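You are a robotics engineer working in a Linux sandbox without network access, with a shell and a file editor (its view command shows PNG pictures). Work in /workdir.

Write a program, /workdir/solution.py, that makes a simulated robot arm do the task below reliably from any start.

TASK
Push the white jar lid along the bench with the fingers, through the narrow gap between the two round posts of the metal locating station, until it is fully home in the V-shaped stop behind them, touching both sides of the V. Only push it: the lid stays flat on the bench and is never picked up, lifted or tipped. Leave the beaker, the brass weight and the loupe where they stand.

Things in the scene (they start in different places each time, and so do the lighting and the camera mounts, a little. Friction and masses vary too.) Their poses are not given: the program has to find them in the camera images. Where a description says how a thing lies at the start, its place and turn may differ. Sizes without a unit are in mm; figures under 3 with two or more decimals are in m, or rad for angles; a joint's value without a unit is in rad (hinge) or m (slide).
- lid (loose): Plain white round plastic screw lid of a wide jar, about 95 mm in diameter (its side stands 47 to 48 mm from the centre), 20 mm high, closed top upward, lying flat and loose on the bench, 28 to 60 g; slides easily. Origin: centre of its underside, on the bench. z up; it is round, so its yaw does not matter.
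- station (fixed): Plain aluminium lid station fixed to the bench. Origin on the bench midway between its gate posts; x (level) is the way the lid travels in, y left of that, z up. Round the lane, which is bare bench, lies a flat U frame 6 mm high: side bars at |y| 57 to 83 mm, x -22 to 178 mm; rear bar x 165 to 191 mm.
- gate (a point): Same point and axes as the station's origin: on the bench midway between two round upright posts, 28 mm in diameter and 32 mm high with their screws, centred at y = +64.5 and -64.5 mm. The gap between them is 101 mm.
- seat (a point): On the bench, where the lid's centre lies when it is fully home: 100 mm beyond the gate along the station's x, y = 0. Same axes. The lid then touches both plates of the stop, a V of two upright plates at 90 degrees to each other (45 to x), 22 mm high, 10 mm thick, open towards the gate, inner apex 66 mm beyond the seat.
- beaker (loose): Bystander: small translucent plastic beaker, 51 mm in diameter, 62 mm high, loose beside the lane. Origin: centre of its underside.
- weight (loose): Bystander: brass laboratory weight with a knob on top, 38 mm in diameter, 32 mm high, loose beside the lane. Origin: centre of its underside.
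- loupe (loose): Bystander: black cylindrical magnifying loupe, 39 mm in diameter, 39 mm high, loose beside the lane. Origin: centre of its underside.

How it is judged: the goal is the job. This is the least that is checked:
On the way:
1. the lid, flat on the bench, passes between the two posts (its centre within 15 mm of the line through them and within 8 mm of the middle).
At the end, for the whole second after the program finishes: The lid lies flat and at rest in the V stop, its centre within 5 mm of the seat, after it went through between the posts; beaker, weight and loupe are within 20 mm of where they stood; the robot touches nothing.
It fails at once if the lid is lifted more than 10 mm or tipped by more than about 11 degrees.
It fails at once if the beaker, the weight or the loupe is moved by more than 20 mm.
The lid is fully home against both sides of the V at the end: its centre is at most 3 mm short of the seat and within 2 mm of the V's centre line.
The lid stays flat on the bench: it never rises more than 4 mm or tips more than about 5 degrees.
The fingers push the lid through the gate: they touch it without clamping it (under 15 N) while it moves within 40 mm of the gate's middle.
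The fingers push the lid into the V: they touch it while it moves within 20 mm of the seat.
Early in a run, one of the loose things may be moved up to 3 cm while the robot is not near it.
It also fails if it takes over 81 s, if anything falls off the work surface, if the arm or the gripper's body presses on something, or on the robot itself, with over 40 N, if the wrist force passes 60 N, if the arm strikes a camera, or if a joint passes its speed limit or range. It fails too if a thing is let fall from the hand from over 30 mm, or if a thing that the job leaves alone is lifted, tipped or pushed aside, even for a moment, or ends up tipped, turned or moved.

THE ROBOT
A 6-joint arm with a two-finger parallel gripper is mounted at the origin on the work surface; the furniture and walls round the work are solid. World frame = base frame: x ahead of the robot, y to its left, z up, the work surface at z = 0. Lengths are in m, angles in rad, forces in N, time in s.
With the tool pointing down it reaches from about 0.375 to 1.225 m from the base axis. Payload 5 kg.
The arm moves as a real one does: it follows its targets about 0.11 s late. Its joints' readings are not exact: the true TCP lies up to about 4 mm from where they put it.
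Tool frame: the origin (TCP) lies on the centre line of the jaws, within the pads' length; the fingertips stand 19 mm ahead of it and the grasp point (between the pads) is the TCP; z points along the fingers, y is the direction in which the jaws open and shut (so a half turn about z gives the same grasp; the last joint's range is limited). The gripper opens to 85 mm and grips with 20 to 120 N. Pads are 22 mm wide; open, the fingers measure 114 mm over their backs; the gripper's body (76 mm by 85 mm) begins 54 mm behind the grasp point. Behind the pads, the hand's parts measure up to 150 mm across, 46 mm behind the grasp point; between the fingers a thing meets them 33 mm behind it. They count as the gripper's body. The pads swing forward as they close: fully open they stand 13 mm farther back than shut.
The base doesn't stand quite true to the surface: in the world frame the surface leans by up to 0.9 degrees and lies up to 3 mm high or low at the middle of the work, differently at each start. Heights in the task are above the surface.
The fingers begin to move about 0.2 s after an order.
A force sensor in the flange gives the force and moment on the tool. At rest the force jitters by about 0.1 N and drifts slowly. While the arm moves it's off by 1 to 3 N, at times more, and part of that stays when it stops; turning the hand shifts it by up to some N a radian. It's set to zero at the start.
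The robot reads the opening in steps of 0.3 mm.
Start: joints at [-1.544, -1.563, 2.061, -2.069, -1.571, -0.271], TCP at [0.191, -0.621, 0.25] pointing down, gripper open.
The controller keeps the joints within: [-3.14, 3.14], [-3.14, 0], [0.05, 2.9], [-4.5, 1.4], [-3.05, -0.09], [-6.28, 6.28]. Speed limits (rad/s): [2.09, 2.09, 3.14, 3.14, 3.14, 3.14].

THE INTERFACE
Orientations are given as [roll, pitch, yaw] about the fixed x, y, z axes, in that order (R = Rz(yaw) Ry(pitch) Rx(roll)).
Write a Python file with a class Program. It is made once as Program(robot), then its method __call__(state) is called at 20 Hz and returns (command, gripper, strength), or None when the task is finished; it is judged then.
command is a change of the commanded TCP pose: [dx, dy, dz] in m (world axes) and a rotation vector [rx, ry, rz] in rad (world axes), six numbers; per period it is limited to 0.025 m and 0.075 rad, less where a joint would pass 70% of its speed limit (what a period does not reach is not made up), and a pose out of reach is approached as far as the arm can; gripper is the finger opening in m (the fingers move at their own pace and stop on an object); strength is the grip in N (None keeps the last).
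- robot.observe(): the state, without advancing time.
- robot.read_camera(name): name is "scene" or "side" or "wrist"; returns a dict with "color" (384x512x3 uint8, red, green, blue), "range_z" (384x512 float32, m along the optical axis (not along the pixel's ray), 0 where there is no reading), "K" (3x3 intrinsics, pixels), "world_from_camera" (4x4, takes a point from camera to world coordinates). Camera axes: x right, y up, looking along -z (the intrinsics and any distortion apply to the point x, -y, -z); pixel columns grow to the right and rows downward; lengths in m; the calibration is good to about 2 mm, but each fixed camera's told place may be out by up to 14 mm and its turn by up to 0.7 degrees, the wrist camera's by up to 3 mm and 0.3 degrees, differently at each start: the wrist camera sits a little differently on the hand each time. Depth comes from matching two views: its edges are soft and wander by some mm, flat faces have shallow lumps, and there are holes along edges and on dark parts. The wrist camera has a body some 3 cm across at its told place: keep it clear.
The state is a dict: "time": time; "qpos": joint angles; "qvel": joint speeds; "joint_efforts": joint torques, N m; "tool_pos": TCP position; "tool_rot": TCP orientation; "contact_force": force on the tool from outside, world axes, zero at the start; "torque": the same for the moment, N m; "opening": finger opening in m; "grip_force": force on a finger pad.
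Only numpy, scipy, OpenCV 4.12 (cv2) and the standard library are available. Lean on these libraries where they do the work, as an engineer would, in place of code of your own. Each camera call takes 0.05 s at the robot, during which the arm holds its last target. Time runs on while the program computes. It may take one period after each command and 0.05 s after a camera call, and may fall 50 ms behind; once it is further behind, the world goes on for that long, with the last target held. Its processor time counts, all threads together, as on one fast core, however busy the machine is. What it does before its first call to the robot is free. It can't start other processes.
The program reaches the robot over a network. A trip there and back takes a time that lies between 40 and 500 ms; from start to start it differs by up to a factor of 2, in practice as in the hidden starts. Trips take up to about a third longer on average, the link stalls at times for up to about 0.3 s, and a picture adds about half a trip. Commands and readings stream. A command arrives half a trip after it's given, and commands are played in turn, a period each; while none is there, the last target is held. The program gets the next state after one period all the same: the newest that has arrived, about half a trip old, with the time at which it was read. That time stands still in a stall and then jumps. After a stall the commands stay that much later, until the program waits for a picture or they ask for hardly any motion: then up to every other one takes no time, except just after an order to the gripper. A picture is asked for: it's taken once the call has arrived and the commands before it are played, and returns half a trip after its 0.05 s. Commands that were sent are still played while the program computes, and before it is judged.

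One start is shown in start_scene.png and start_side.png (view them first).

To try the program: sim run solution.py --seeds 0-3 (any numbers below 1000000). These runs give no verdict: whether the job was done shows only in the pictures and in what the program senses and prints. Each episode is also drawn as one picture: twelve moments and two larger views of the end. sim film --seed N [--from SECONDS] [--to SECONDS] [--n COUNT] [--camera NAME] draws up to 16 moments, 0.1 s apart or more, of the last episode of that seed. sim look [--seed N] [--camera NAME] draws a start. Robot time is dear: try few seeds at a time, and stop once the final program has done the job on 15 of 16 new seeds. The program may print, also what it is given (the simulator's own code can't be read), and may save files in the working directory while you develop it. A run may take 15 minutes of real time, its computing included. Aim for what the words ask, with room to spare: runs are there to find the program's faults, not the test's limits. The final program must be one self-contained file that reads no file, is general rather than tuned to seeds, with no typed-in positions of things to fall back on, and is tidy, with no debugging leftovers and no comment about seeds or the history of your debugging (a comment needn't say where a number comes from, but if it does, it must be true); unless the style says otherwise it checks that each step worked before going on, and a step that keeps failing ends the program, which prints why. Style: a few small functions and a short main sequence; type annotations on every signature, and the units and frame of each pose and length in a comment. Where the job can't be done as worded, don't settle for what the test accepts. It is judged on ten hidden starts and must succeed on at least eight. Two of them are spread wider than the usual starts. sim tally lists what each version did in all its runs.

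View /workdir/start_scene.png

View /workdir/start_side.png

```bash
cd /workdir; ls -la; sim --help; sim tally; nproc; python3 -c "import numpy,scipy,cv2;print(numpy.__version__,scipy.__version__,cv2.__version__)"; python3 -c "import matplotlib"
```

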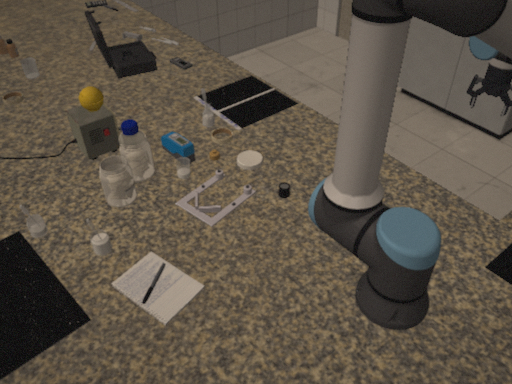

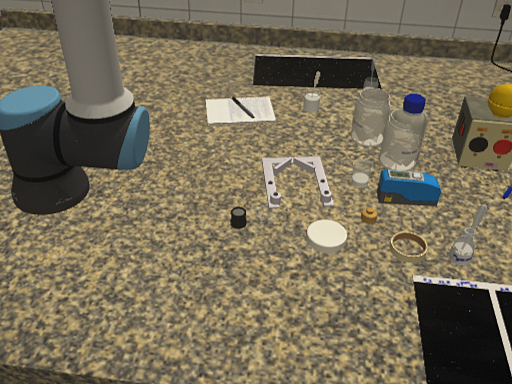

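```text
total 704
drwxr-xr-x  3 agent agent   4096 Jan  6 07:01 .
drwxr-xr-x 23 root  root    4096 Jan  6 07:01 ..
drwxr-xr-x  2 agent agent   4096 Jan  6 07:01 pics
-rw-r--r--  1 agent agent 333427 Jan  1  1970 start_scene.png
-rw-r--r--  1 agent agent 370877 Jan  1  1970 start_side.png
usage: sim [-h] {run,look,film,tally} ...

positional arguments:
  {run,look,film,tally}

options:
  -h, --help            show this help message and exit
no runs yet
4
2.3.5 1.16.1 4.12.0
Traceback (most recent call last):
  File "<string>", line 1, in <module>
    import matplotlib
ModuleNotFoundError: No module named 'matplotlib'
```

```bash
cd /workdir; sim run --help; sim look --help; sim film --help; for s in 1 2 3 4 5 6; do sim look --seed $s --camera side; done; ls pics
```

```text
usage: sim run [-h] [--seeds SEEDS] [--film] program

positional arguments:
  program

options:
  -h, --help     show this help message and exit
  --seeds SEEDS
  --film
usage: sim look [-h] [--seed SEED] [--camera CAMERA]

options:
  -h, --help       show this help message and exit
  --seed SEED
  --camera CAMERA
usage: sim film [-h] [--seed SEED] [--from START] [--to STOP] [--n N]
                [--camera CAMERA]

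options:
  -h, --help       show this help message and exit
  --seed SEED
  --from START
  --to STOP
  --n N
  --camera CAMERA
picture: /workdir/pics/look_1.png
picture: /workdir/pics/look_2.png
picture: /workdir/pics/look_3.png
picture: /workdir/pics/look_4.png
picture: /workdir/pics/look_5.png
picture: /workdir/pics/look_6.png
look_1.png
look_2.png
look_3.png
look_4.png
look_5.png
look_6.png
```

```bash
cd /workdir; python3 -c "
import cv2,numpy as np
ims=[cv2.imread(f'pics/look_{i}.png') for i in range(1,7)]
print(ims[0].shape)
cv2.imwrite('pics/m.png',np.vstack([np.hstack(ims[:3]),np.hstack(ims[3:])]))"; sim look --seed 1 --camera wrist
```

View /workdir/pics/m.png

```text
(384, 512, 3)
picture: /workdir/pics/look_7.png
```

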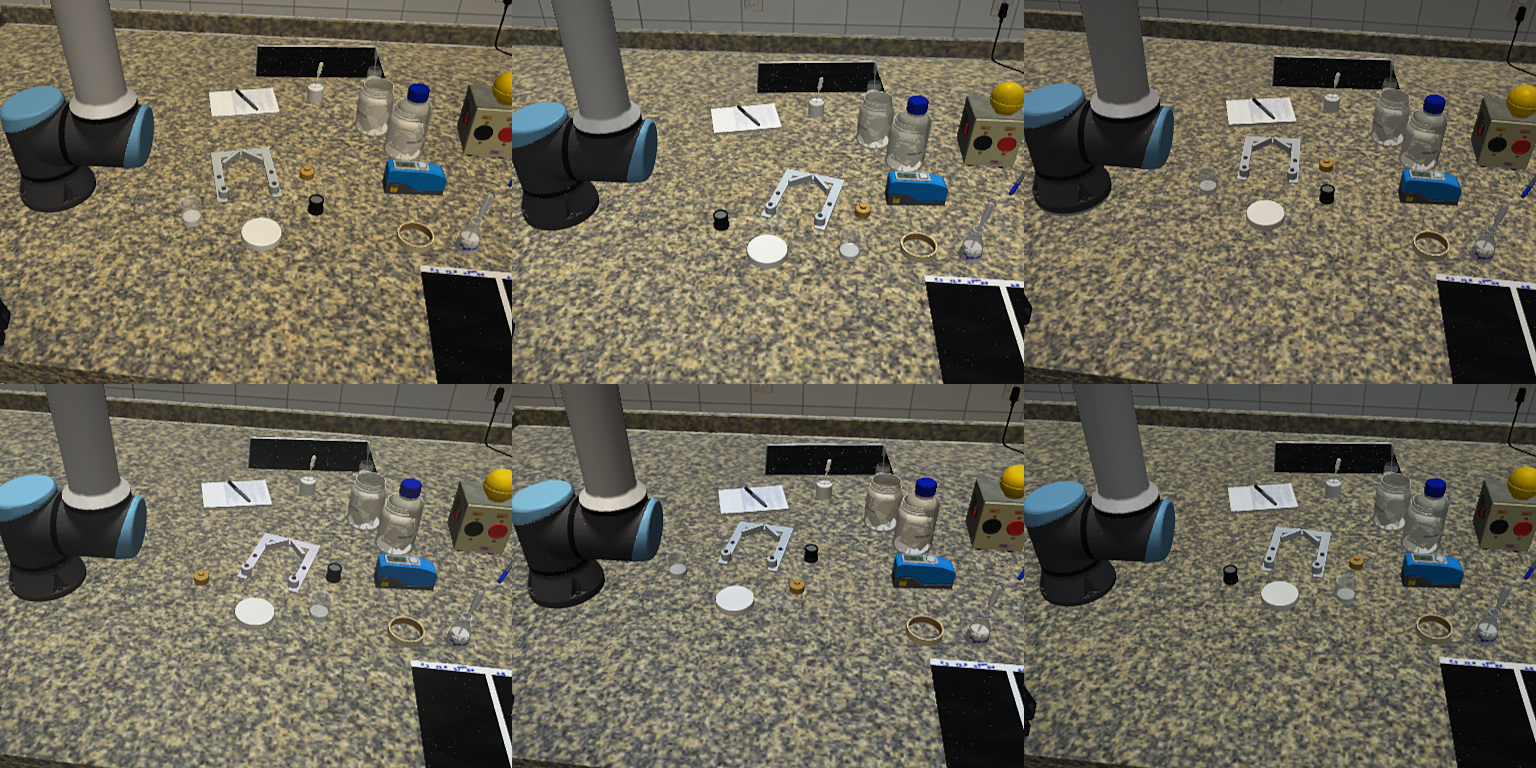

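```bash
cd /workdir; mkdir -p dev data; cat > dev/grab.py <<'E'
import numpy as np, pickle, time
class Program:
    def __init__(s, robot):
        s.r=robot
    def __call__(s, st):
        d={n:s.r.read_camera(n) for n in ("scene","side","wrist")}
        d['st']=st
        print(st, s.r.observe()['time'])
        for n in ("scene","side","wrist"): print(n,d[n].keys(),d[n]['K'],d[n]['world_from_camera'])
        pickle.dump(d,open('/workdir/data/start.pkl','wb'))
        return None
E
sim run dev/grab.py --seeds 0; ls data pics
```

View /workdir/pics/look_7.png

```text
seed 0: ran (2.54 s)
  peaks (forces smoothed over 0.04 s; joint_speed as a share of its limit): {'wrist_N': 0.06, 'joint_speed': 0.0}
  printed:
    {'time': 0.0, 'qpos': array([-1.54400558, -1.56330285,  2.06121053, -2.06879792, -1.57080051,
           -0.2710143 ]), 'qvel': array([ 0.0002352 , -0.00040819, -0.00151354,  0.00077479, -0.00174874,
            0.00025266]), 'joint_efforts': array([-2.58950865e-01, -4.15466266e+01, -4.16388934e+01, -4.14992263e+00,
           -7.20671863e-03,  2.10479029e-03]), 'tool_pos': array([ 0.19071321, -0.62140448,  0.25034114]), 'tool_rot': array([ 3.14156348e+00, -8.93671016e-05, -1.27299127e+00]), 'contact_force': array([0., 0., 0.]), 'torque': array([-3.11766288e-05, -4.38665128e-04,  2.65353098e-04]), 'grip_force': 0.0, 'opening': 0.085408} 1.0833
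    scene dict_keys(['color', 'range_z', 'K', 'world_from_camera']) [[479.24807333   0.         260.06238861]
     [  0.         479.24807333 187.88789859]
     [  0.           0.           1.        ]] [[-0.66001859  0.47925661 -0.57852274 -0.40927057]
     [-0.75069978 -0.45019649  0.48350073  0.74570424]
     [-0.02872798  0.75341637  0.65691589  1.04844065]
     [ 0.          0.          0.          1.        ]]
    side dict_keys(['color', 'range_z', 'K', 'world_from_camera']) [[532.26365434   0.         250.6794716 ]
     [  0.         532.26365434 196.99125487]
     [  0.           0.           1.        ]] [[ 0.9941719  -0.04801677  0.09652263  0.62951582]
     [ 0.10534949  0.62276879 -0.77528093 -1.00663608]
     [-0.02288479  0.78093113  0.62419777  0.85509057]
     [ 0.          0.          0.          1.        ]]
    wrist dict_keys(['color', 'range_z', 'K', 'world_from_camera']) [[396.44818933   0.         257.28601766]
     [  0.         396.44818933 190.67957696]
     [  0.           0.           1.        ]] [[-9.55674288e-01  2.79655136e-01  9.20850705e-02  2.17065111e-01]
     [-2.94424887e-01 -9.06875637e-01 -3.01480621e-01 -6.97091436e-01]
     [-8.00897192e-04 -3.15229415e-01  9.49015160e-01  3.71955293e-01]
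     [ 0.00000000e+00  0.00000000e+00  0.00000000e+00  1.00000000e+00]]
1 run
data:
start.pkl

pics:
look_1.png
look_2.png
look_3.png
look_4.png
look_5.png
look_6.png
look_7.png
m.png
```

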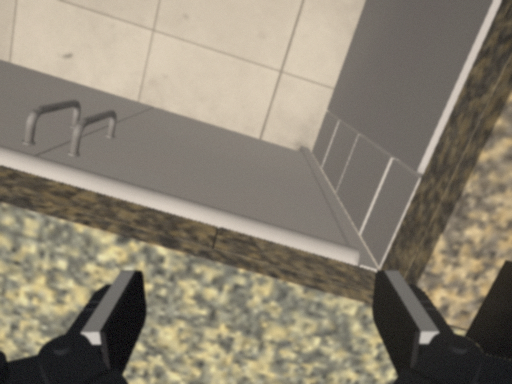

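```bash
cd /workdir; cat > dev/util.py <<'E'
import numpy as np, cv2, pickle
def cloud(im):
    z=im['range_z'].astype(float); K=im['K']; T=im['world_from_camera']
    v,u=np.indices(z.shape)
    p=np.stack([(u-K[0,2])/K[0,0]*z,-(v-K[1,2])/K[1,1]*z,-z],-1)
    return p@T[:3,:3].T+T[:3,3], z>0
def plane(P):
    P=P[np.abs(P[:,2])<0.04]; A=np.c_[P[:,:2],np.ones(len(P))]; c=np.array([0,0,np.median(P[:,2])])
    for t in (.015,.008,.004,.003,.003):
        m=np.abs(A@c-P[:,2])<t; c=np.linalg.lstsq(A[m],P[m,2],rcond=None)[0]
    return c,(A@c-P[:,2])[m].std()
def hview(im,lo=-.005,hi=.04):
    P,ok=cloud(im); m=ok&(np.hypot(P[...,0]-.6,P[...,1]+.1)<.4); c,s=plane(P[m]); print(c,s)
    h=P[...,2]-P[...,:2]@c[:2]-c[2]
    g=cv2.applyColorMap(np.clip((h-lo)/(hi-lo)*255,0,255).astype(np.uint8),cv2.COLORMAP_TURBO); g[~ok]=0
    return np.hstack([im['color'][...,::-1],g])
E
python3 -c "
from dev.util import *
d=pickle.load(open('data/start.pkl','rb'))
cv2.imwrite('pics/m.png',cv2.resize(np.vstack([hview(d['scene']),hview(d['side'])]),None,fx=1.6,fy=1.6))
P,ok=cloud(d['side']);print(P[233,327],P[200,301],P[165,294],P[110,413])
"
```

View /workdir/pics/m.png

```text
[-0.00686201  0.01817057  0.00320183] 0.0016181844887905735
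[-0.01032345  0.01491303  0.00421815] 0.0014924608190330251
[ 0.69197221 -0.05828872 -0.00714323] [ 0.62642943  0.06017779 -0.00572909] [ 0.602113    0.21029158 -0.00301584] [0.90518045 0.25399329 0.15690707]
```

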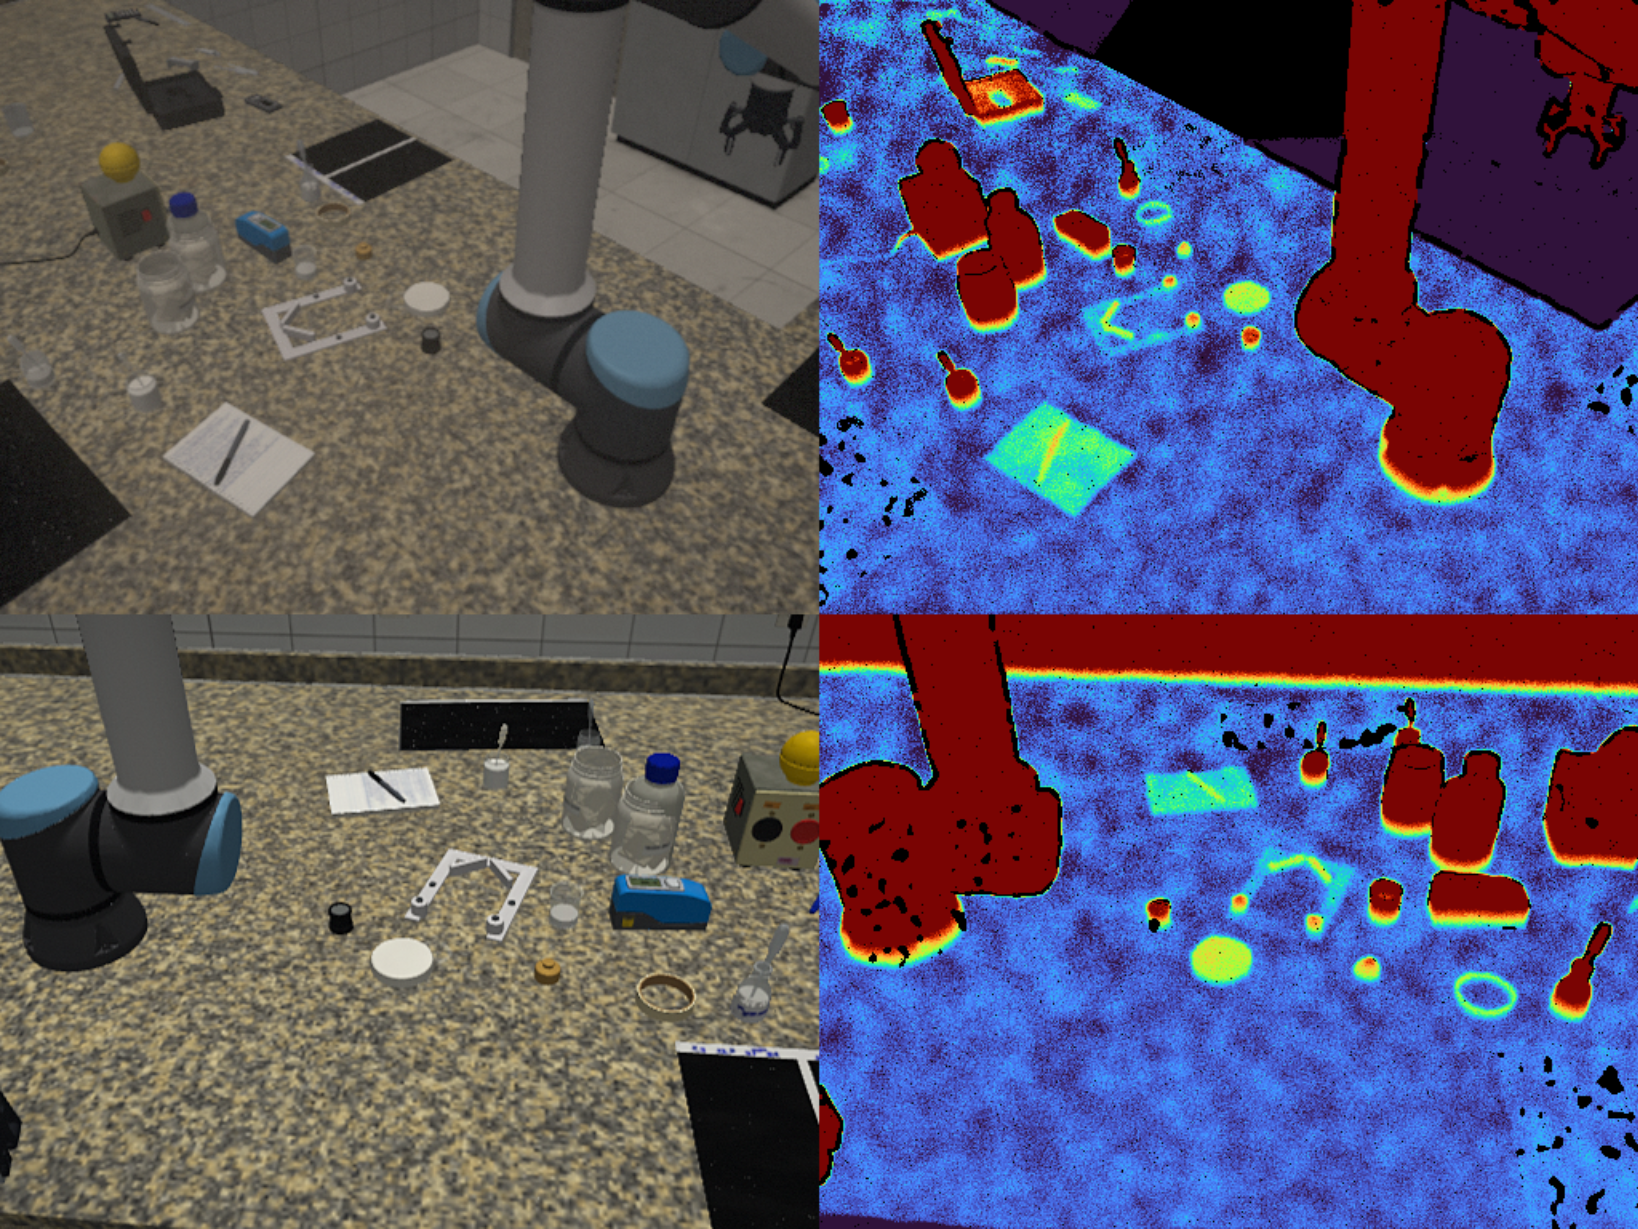

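```bash
cd /workdir; cat > dev/coarse.py <<'E'
import numpy as np, cv2, pickle, time
from scipy.spatial.transform import Rotation as Rot
from scipy import ndimage
def cloud(im):
    z=im['range_z'].astype(float); K=im['K']; T=im['world_from_camera']
    v,u=np.indices(z.shape)
    p=np.stack([(u-K[0,2])/K[0,0]*z,-(v-K[1,2])/K[1,1]*z,-z],-1)
    return (p@T[:3,:3].T+T[:3,3])[z>0]
def plane(P):
    P=P[np.abs(P[:,2])<0.04][::5]; A=np.c_[P[:,:2],np.ones(len(P))]; c=np.array([0,0,np.median(P[:,2])])
    for t in (.015,.008,.004,.003,.003):
        m=np.abs(A@c-P[:,2])<t; c=np.linalg.lstsq(A[m],P[m,2],rcond=None)[0]
    return c
CELL=.004; ORG=np.array([.2,-.55]); N=(200,275)
def hmap(im):
    P=cloud(im); ij=np.round((P[:,:2]-ORG)/CELL).astype(int); m=((ij>=0)&(ij<N)).all(1); P,ij=P[m],ij[m]
    c=plane(P); h=P[:,2]-P[:,:2]@c[:2]-c[2]
    H=np.full(N,-1.,np.float32); m=h<.1; np.maximum.at(H,tuple(ij[m].T),h[m])
    return H,c
def station_h(x,y):
    y=abs(y); h=np.zeros_like(x)
    h[(y<.083)&(x>-.022)&(x<.191)&((y>.057)|(x>.165))]=.006
    d=(x+y-.166)/2**.5
    h[(d>0)&(d<.01)&(y<.057)]=.022
    h[np.hypot(x,y-.0645)<.014]=.028
    return h
def find(H):
    seen=(H>-.5).astype(np.float32); H=np.clip(H,0,.035)*seen
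    def cost(t,w): 
        f=lambda a,k: cv2.filter2D(a,-1,k.astype(np.float32),borderType=cv2.BORDER_CONSTANT)
        return (f(H*H,w)-2*f(H,w*t)+f(seen,w*t*t)+.5*((w*t*t).sum()-f(seen,w*t*t)))/(w*t*t).sum()
    g=np.arange(-36,37)*CELL; X,Y=np.meshgrid(g,g,indexing='ij'); res=[]
    for a in np.radians(np.arange(0,360,5)):
        x=X*np.cos(a)+Y*np.sin(a)+.085; y=-X*np.sin(a)+Y*np.cos(a)
        c=cost(station_h(x,y),1.*((abs(y)<.09)&(x>-.025)&(x<.2))); k=np.unravel_index(c.argmin(),c.shape)
        res.append((c[k],*(ORG+np.array(k)*CELL-.085*np.array([np.cos(a),np.sin(a)])),a))
    res.sort(); r=np.hypot(X,Y)
    c=cost(.02*(r<.0475),1.*(r<.065)); k=np.unravel_index(c.argmin(),c.shape)
    return res,(c[k],*(ORG+np.array(k)*CELL))
class Program:
    def __init__(s,r): s.r=r; s.g=s.main(); s.op=.045
    def __call__(s,st):
        s.st=st
        return next(s.g,None)
    def move(s,p,yaw,v=.3):
        R=Rot.from_euler('xyz',[np.pi,0,yaw]); d=p-s.p; w=(R*s.R.inv()).as_rotvec()
        if w[2]<-2: w=w*(1-2*np.pi/np.linalg.norm(w))
        n=int(max(np.linalg.norm(d)/v,np.linalg.norm(w)/.9)*20*1.5)+4
        for f in np.diff((1-np.cos(np.linspace(0,np.pi,n+1)))/2): yield np.r_[d*f,w*f],s.op,20
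        s.p,s.R=p,R
        for i in range(8): yield np.zeros(6),s.op,20
    def main(s):
        s.p=s.st['tool_pos'].copy(); s.R=Rot.from_euler('xyz',s.st['tool_rot']); log=[]
        for n in('scene','side'):
            im=s.r.read_camera(n); log.append(im); H,c=hmap(im); res,lid=find(H); print(np.round(res[:2],3),np.round(lid,3),c)
        _,x,y,a=res[0]; u=np.array([np.cos(a),np.sin(a),0]); g=np.array([x,y,c@[x,y,1]])
        for dx,z in((0,.3),(-.07,.2),(.04,.13),(-.15,.1),(-.05,.07),(.05,.07)):
            yield from s.move(g+u*dx+[0,0,z],a)
            im=s.r.read_camera('wrist'); im['st']=s.r.observe(); log.append(im); print(im['st']['time'],im['st']['tool_pos']-s.p,im['st']['contact_force'],im['st']['opening'])
        pickle.dump(log,open(f'/workdir/data/c_{x:.3f}_{y:.3f}.pkl','wb'))
if __name__=='__main__':
    d=pickle.load(open('data/start.pkl','rb'))
    for n in('scene','side'):
        t=time.time();H,c=hmap(d[n]); res,lid=find(H); print(np.round(res[:6],3),lid,time.time()-t)
E
python3 dev/coarse.py
```

```text
[[ 0.495  0.523 -0.409  4.625]
 [ 0.495  0.347 -0.286  1.745]
 [ 0.495  0.522 -0.428  4.974]
 [ 0.495  0.521 -0.422  4.887]
 [ 0.495  0.287 -0.235  6.196]
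 [ 0.496  0.398 -0.276  2.094]] (np.float64(0.21279196731013075), np.float64(0.496), np.float64(-0.038000000000000034)) 1.3531138896942139
[[ 0.438  0.586  0.08   1.309]
 [ 0.495  0.852 -0.574  0.785]
 [ 0.495  1.061 -0.483  3.229]
 [ 0.496  1.004 -0.574  2.356]
 [ 0.496  0.839 -0.569  0.698]
 [ 0.496  0.865 -0.579  0.873]] (np.float64(0.14318142295974892), np.float64(0.508), np.float64(-0.03400000000000003)) 1.3246376514434814
```

```bash
cd /workdir; python3 - <<'E'
s=open('dev/coarse.py').read()
s=s.replace("    return H,c\n","    d,k=ndimage.distance_transform_edt(H<-.5,return_indices=True); H=np.where(d<1.5,H[tuple(k)],-1).astype(np.float32)\n    return H,c\n")
s=s.replace("+.5*(","+1.*(")
s+="        cv2.imwrite(f'pics/h_{n}.png',cv2.resize(cv2.applyColorMap(np.clip((H+.005)/.045*255,0,255).astype(np.uint8),cv2.COLORMAP_TURBO),None,fx=3,fy=3,interpolation=0))\n"
open('dev/coarse.py','w').write(s)
E
python3 dev/coarse.py; python3 -c "
import cv2,numpy as np
cv2.imwrite('pics/m.png',np.hstack([cv2.imread(f'pics/h_{n}.png') for n in('scene','side')]))"
```

View /workdir/pics/m.png

```text
[[ 0.632  0.578  0.068  1.309]
 [ 0.7    0.575  0.07   1.222]
 [ 0.705  0.782 -0.064  4.451]
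 [ 0.714  0.783 -0.062  4.538]
 [ 0.731  0.781 -0.07   4.363]
 [ 0.74   0.653 -0.062  4.887]] (np.float64(0.13936374321136655), np.float64(0.496), np.float64(-0.04200000000000004)) 0.9113888740539551
[[ 0.568  0.586  0.084  1.309]
 [ 0.638  0.583  0.086  1.222]
 [ 0.676  0.589  0.086  1.396]
 [ 0.699  0.457  0.105  1.484]
 [ 0.708  0.456  0.105  1.571]
 [ 0.735  0.79  -0.06   4.451]] (np.float64(0.1504383407686614), np.float64(0.508), np.float64(-0.030000000000000027)) 1.145909309387207
```

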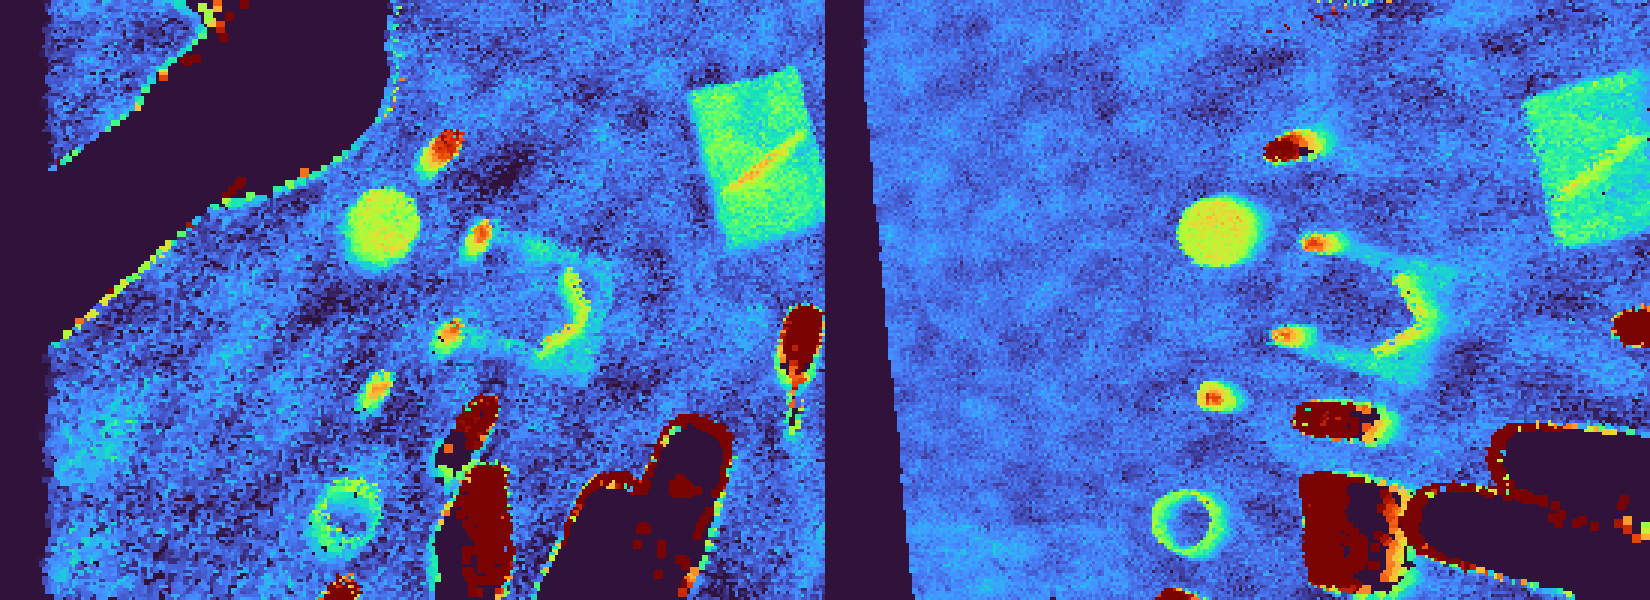

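```bash
cd /workdir; sim run dev/coarse.py --seeds 0-1; ls data pics
```

```text
seed 0: ran (17.42 s, 1.54 s of it while the program computed)
  peaks (forces smoothed over 0.04 s; joint_speed as a share of its limit): {'wrist_N': 1.52, 'joint_speed': 0.29}
  printed:
    [[0.632 0.578 0.068 1.309]
     [0.7   0.575 0.07  1.222]] [ 0.139  0.496 -0.042] [-0.0067906   0.01807249  0.00320015]
    [[0.527 0.586 0.084 1.309]
     [0.606 0.583 0.086 1.222]] [ 0.141  0.508 -0.034] [-0.00952287  0.01455091  0.00374142]
    7.6 [ 4.34814335e-06 -2.83205834e-06  5.51889342e-06] [ -9.54605452 -18.51071558   0.11585186] 0.044879999999999996
    9.2417 [ 6.23124877e-06 -5.08401294e-06  2.15764780e-06] [ -9.36194474 -17.86059333   0.33754291] 0.044879999999999996
    10.875 [ 6.56378062e-06 -2.99476440e-06  6.10645482e-06] [ -9.22221011 -18.30751569   0.33838001] 0.044879999999999996
    12.925 [ 4.28939753e-06 -5.36651934e-06  2.73901878e-06] [ -8.97010675 -17.54336778  -0.01913029] 0.044879999999999996
    14.45 [ 1.37992331e-06 -3.35928157e-06 -1.62566470e-06] [ -9.69682607 -18.54399693   0.2657614 ] 0.044879999999999996
    16.0083 [ 1.03484452e-05 -9.00586524e-06  1.56440957e-06] [ -8.98515008 -18.44448972  -0.04021256] 0.044879999999999996
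seed 1: ran (17.46 s, 1.36 s of it while the program computed)
  peaks (forces smoothed over 0.04 s; joint_speed as a share of its limit): {'wrist_N': 1.32, 'joint_speed': 0.22}
  printed:
    [[0.477 0.506 0.036 1.833]
     [0.589 0.509 0.038 1.92 ]] [ 0.185  0.552 -0.106] [-0.00986419  0.00566745 -0.00235234]
    [[0.466 0.502 0.032 1.833]
     [0.597 0.505 0.034 1.92 ]] [ 0.147  0.552 -0.114] [-0.0159471  -0.00282131 -0.00023801]
    8.0417 [-2.92393784e-06  7.10626965e-06 -3.23493709e-06] [-8.44609491 10.93485867  0.13272309] 0.044879999999999996
    9.65 [-2.71277190e-06  1.11671372e-06 -4.14550298e-06] [-8.2801401  12.09633401  0.23905925] 0.044879999999999996
    11.2167 [-1.74519317e-06  4.56968735e-06 -1.23729950e-06] [-7.75383039 11.59809844  0.64380993] 0.044879999999999996
    13.15 [ 7.77945349e-07 -4.93517012e-06  3.51522451e-06] [-8.7472795  12.03869311 -0.01635726] 0.044879999999999996
    14.6167 [-6.59312341e-06  4.86219627e-06 -3.73156477e-06] [-8.31267773 11.44901813 -0.08842524] 0.044879999999999996
    16.0583 [ 2.18823807e-06  5.71927204e-06 -8.29348715e-08] [-8.19915914 11.244333   -0.45072281] 0.044879999999999996
seed 0 drawn, picture: /workdir/pics/film_3_0.png
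seed 1 drawn, picture: /workdir/pics/film_3_1.png
2 run
data:
c_0.502_0.032.pkl
c_0.586_0.084.pkl
start.pkl

pics:
film_3_0.png
film_3_1.png
h_scene.png
h_side.png
look_1.png
look_2.png
look_3.png
look_4.png
look_5.png
look_6.png
look_7.png
m.png
```

```bash
cd /workdir; python3 -c "
from dev.util import *
for f,o in(('c_0.586_0.084','a'),('c_0.502_0.032','b')):
  d=pickle.load(open(f'data/{f}.pkl','rb'))
  v=[hview(i) for i in d[2:]]
  cv2.imwrite(f'pics/{o}.png',np.hstack([np.vstack(v[:3]),np.vstack(v[3:])]))
  print(d[2]['K'])
"
```

View /workdir/pics/a.png

View /workdir/pics/b.png

```text
[-0.01181746  0.01303839  0.00736496] 0.0008431561394977233
[-0.01129392  0.01378996  0.00709664] 0.0007477867597844765
[-0.01210165  0.01246471  0.00748841] 0.0007249224814629183
[-0.01052156  0.01497128  0.00685169] 0.0006862926215799505
[-0.01167952  0.01269735  0.00723607] 0.0006767481037202972
[-0.01151336  0.01378372  0.00688987] 0.0006844705226590912
[[396.44818933   0.         257.28601766]
 [  0.         396.44818933 190.67957696]
 [  0.           0.           1.        ]]
[-0.01988076  0.0025478   0.00765194] 0.0008393143900432555
[-0.01927139  0.003158    0.00768564] 0.0007503790365478772
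[-0.02030341  0.00178878  0.00761629] 0.000701403509697778
[-0.01848082  0.00416269  0.00776516] 0.0006806391443438737
[-0.01884721  0.00250148  0.007296  ] 0.0006897035588010093
[-0.02054125  0.00179083  0.00763388] 0.0006659531343450315
[[396.44818933   0.         257.28601766]
 [  0.         396.44818933 190.67957696]
 [  0.           0.           1.        ]]
```

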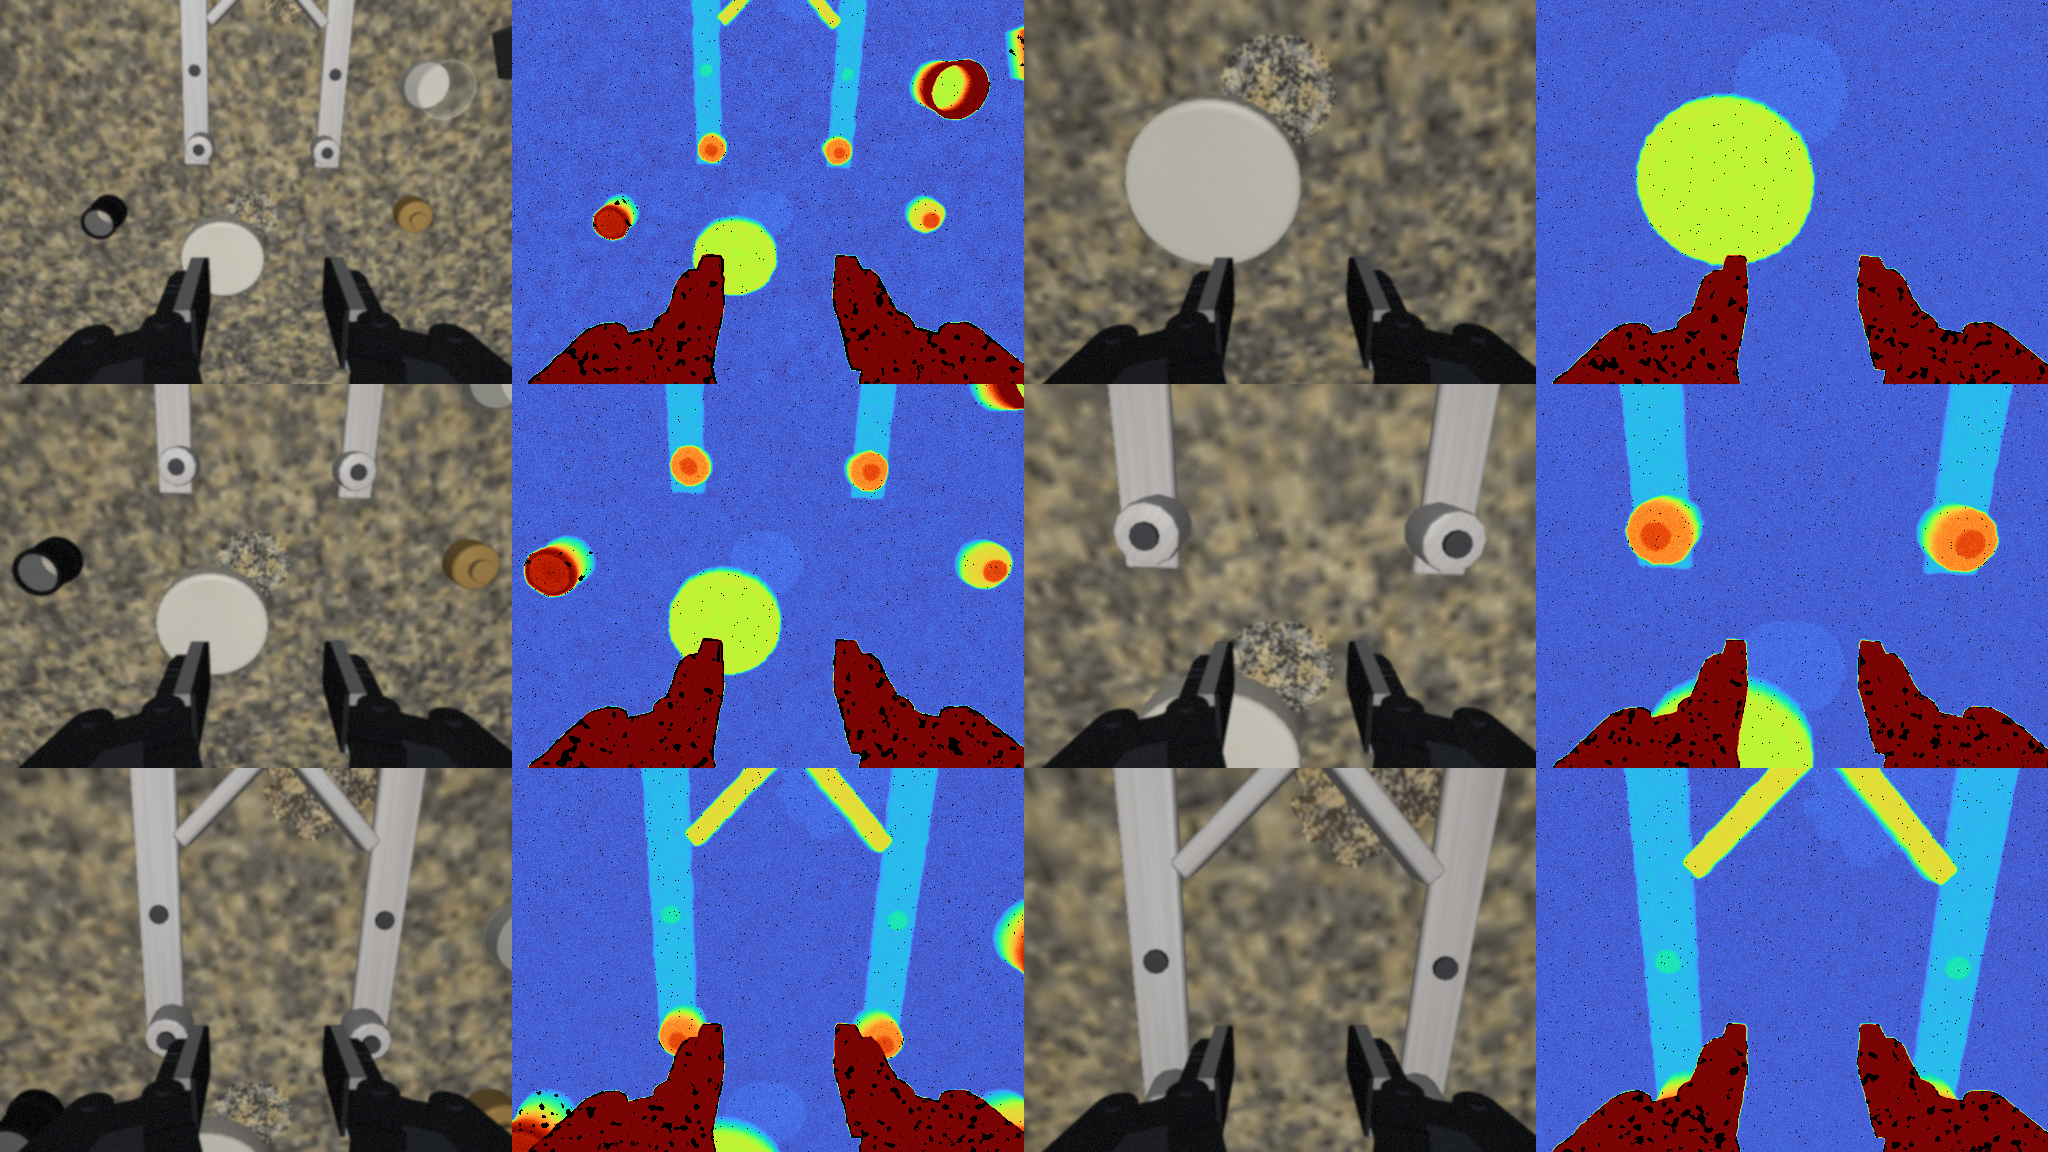

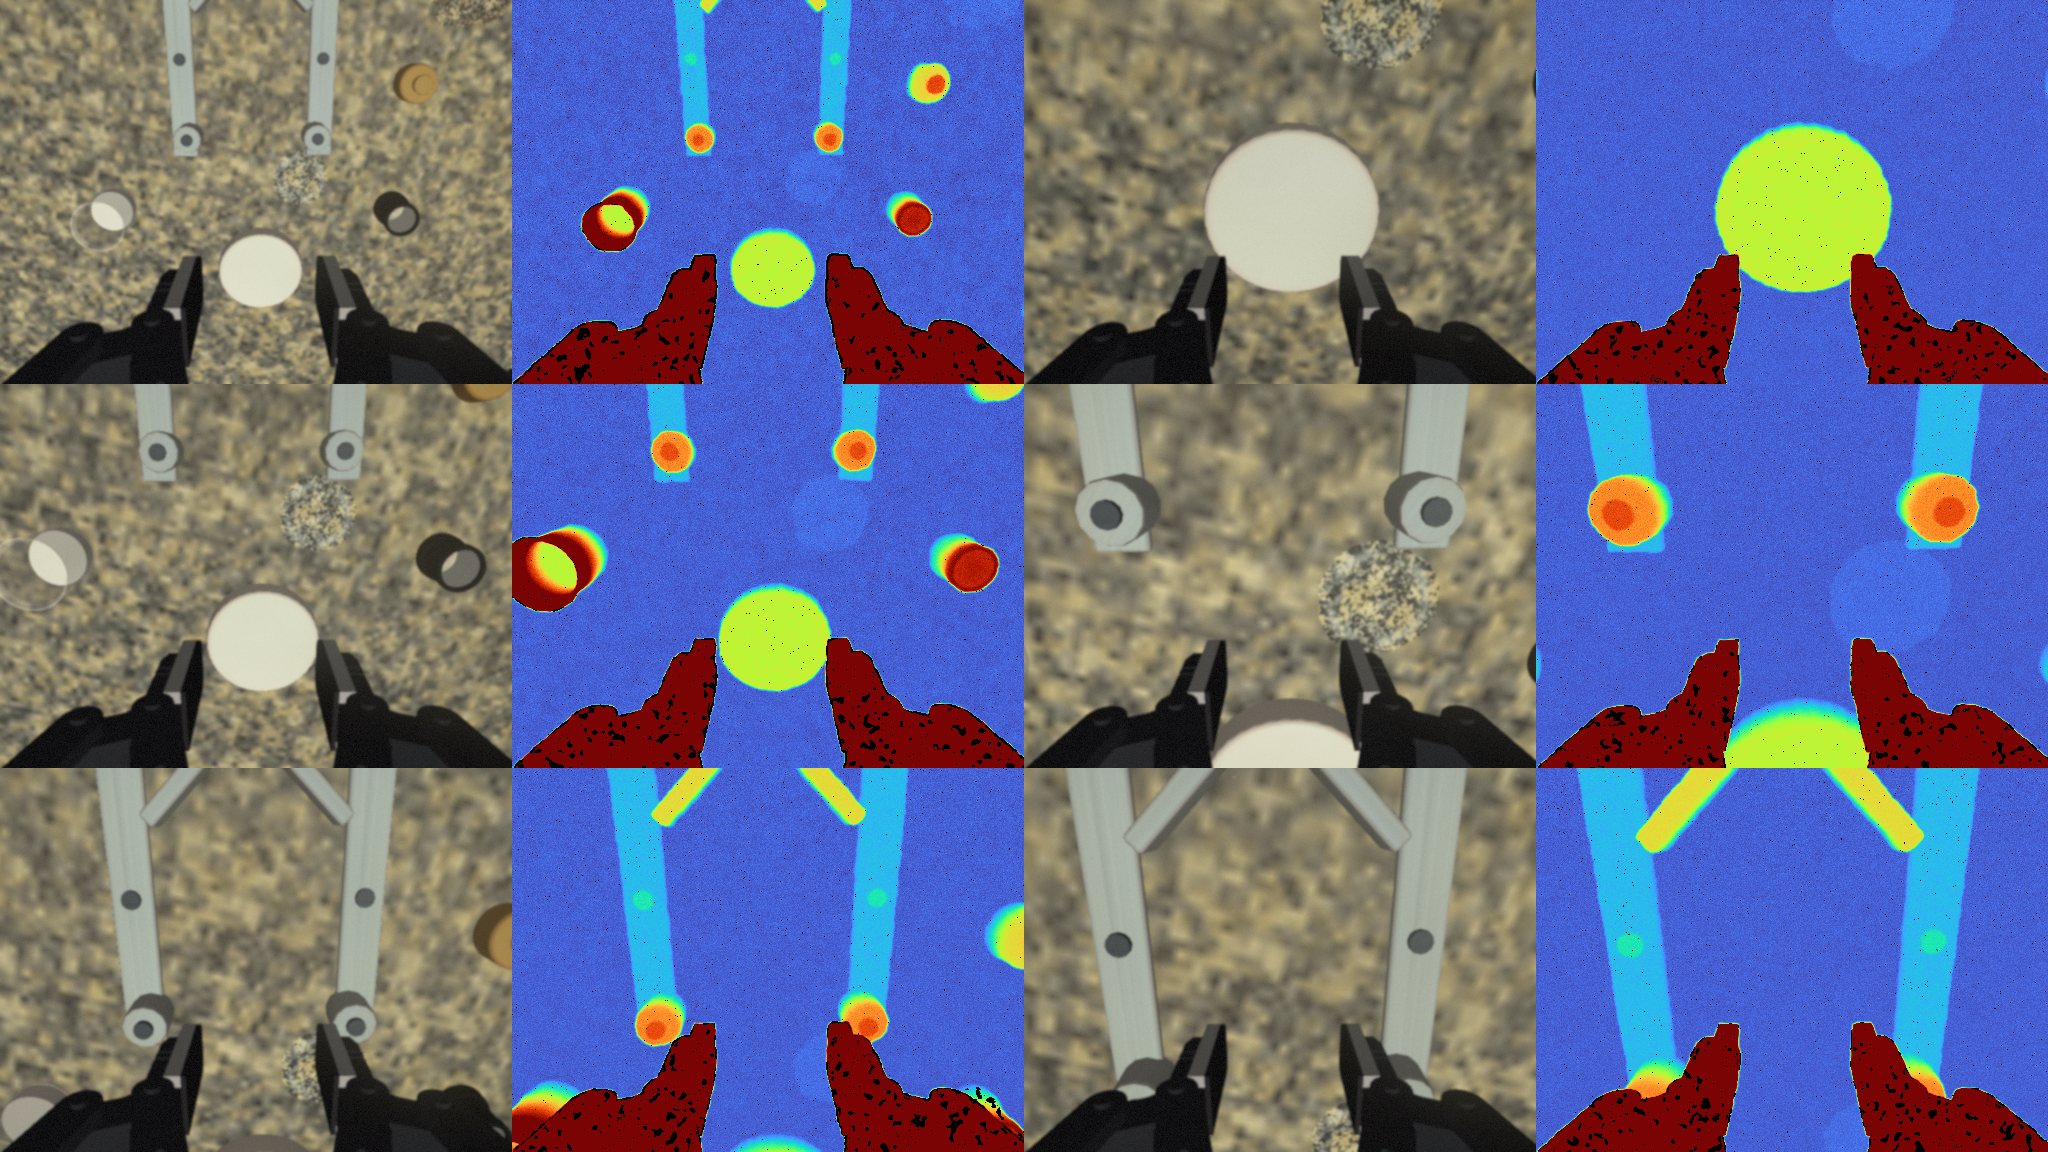

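```bash
cd /workdir; rm pics/look_*; for s in $(seq 10 33); do sim look --seed $s --camera side | cut -d' ' -f2; done > /tmp/l; python3 -c "
import cv2,numpy as np
ims=[cv2.resize(cv2.imread(f.strip())[110:300,140:420],None,fx=1.2,fy=1.2) for f in open('/tmp/l')]
cv2.imwrite('pics/m.png',np.vstack([np.hstack(ims[i:i+6]) for i in range(0,24,6)]))
from dev.util import *
from scipy.spatial.transform import Rotation as R
for f in('c_0.586_0.084','c_0.502_0.032'):
  d=pickle.load(open(f'data/{f}.pkl','rb'))
  for im in (d[5],d[6],d[7]):
    P,ok=cloud(im); c,_=plane(P[ok]); h=cv2.medianBlur((P[...,2]-P[...,:2]@c[:2]-c[2]).astype('f4'),5)
    n,e=np.histogram(h[ok]*1000,np.arange(3,36,.5)); print([(float(e[i]+.25),int(n[i])) for i in range(1,len(n)-1) if n[i]>200 and n[i]>=n[i-1] and n[i]>=n[i+1]])
  st=im['st']; Rt=R.from_euler('xyz',st['tool_rot']).as_matrix(); Q=(P[ok]-st['tool_pos'])@Rt*1000
  print('cam',(im['world_from_camera'][:3,3]-st['tool_pos'])@Rt)
  for z in range(24,-60,-4):
    q=Q[(Q[:,2]>z-4)&(Q[:,2]<=z)]
    if len(q)>20: print(z,len(q),np.percentile(q[:,0],[2,98]).round(1),np.percentile(q[q[:,1]<0,1],[2,98]).round(1),np.percentile(q[q[:,1]>0,1],[2,98]).round(1))
"
```

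View /workdir/pics/m.png

```text
[(19.25, 12786)]
[(6.25, 9966), (19.25, 2439), (28.25, 2452), (32.25, 736)]
[(6.25, 21526), (10.25, 574), (22.25, 3557)]
cam [ 0.0800976  -0.00299093 -0.12160113]
24 93 [-33.4   4.5] [-57.2 -22.6] [24.2 65.9]
20 95 [-38.4   7.1] [-57.6 -22.1] [23.3 65.2]
16 204 [-32.3   8.9] [-47.7 -21.9] [23.  60.2]
12 422 [-21.7   9.2] [-53.4 -21.7] [23.  48.1]
8 523 [-23.3   9.2] [-40.1 -21.7] [22.9 59.3]
4 566 [-20.5   9.1] [-42.7 -21.7] [22.9 63.6]
0 604 [-16.    9.2] [-68.9 -21.7] [23.  42.2]
-4 659 [-16.7   9. ] [-37.3 -21.7] [23.  37.5]
-8 699 [-15.3   9. ] [-35.7 -21.6] [23.1 40.1]
-12 692 [-12.3   9.1] [-51.8 -21.6] [23.  60.2]
-16 1120 [-11.9   9.1] [-53.7 -21.6] [23. 48.]
-20 700 [-9.5 10.1] [-59.2 -21.5] [23.2 57.1]
-24 978 [-3.7 11.3] [-56.1 -22.6] [24.4 57.2]
-28 1761 [ 3.4 11.3] [-52.8 -22. ] [23.7 54.3]
-32 2889 [-2.6 11.4] [-52.9 -21.7] [23.  54.3]
-36 3509 [-2.  10.4] [-54.2 -21. ] [22.9 55.6]
-40 1816 [ 4.1 11.4] [-56.4 -21.5] [22.4 57.3]
-44 1829 [ 6.5 14.7] [-56.8 -17.4] [19.2 57.1]
-48 1581 [ 9.  15.5] [-56.8 -16.4] [18.4 54.8]
-52 852 [13.7 15.5] [-27.2 -15.5] [17.3 28.7]
[(19.25, 11247)]
[(3.75, 385), (6.25, 8290), (19.25, 3241), (28.25, 2817), (32.25, 965)]
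[(6.25, 22861), (10.25, 688), (22.25, 3365), (28.25, 218)]
cam [ 0.08009352 -0.00299104 -0.12160514]
24 126 [-50.2   5.5] [-110.   -25.4] [21.  72.8]
20 106 [-47.3   6.3] [-99.1 -25. ] [20.3 68.9]
16 243 [-26.1   9.2] [-93.4 -24.8] [20.1 54. ]
12 469 [-31.6   9.4] [-60.8 -24.7] [20.1 49.8]
8 542 [-19.3   9.4] [-42.6 -24.8] [20.1 46.2]
4 575 [-16.8   9.5] [-54.  -24.6] [20.  49.2]
0 641 [-17.3   9.5] [-64.3 -24.6] [20.  53.5]
-4 681 [-15.6   9.4] [-53.5 -24.5] [20.  40.1]
-8 767 [-12.8   9.5] [-52.1 -24.4] [19.9 42.9]
-12 691 [-14.    9.6] [-74.2 -24.4] [20. 53.]
-16 1266 [-11.2   9.4] [-58.5 -24.5] [20.1 47.7]
-20 539 [-8.5 10.6] [-69.2 -25.1] [20.6 53.1]
-24 1047 [-0.2 11.8] [-59.2 -25.9] [20.7 53.5]
-28 1794 [ 4.2 11.7] [-55.3 -25.5] [21. 51.]
-32 3298 [-3.2 11.8] [-56.5 -25.1] [20.2 52.2]
-36 3622 [-2.2 10.7] [-57.5 -24.8] [19.9 52.9]
-40 1623 [ 4.4 12.2] [-59.7 -24.8] [19.  55.2]
-44 1938 [ 6.5 15.3] [-60.  -20.6] [15.7 55.4]
-48 1849 [ 9.2 15.7] [-59.7 -19.8] [14.7 54.6]
-52 913 [13.9 15.9] [-30.1 -18.4] [13.8 25.5]
```

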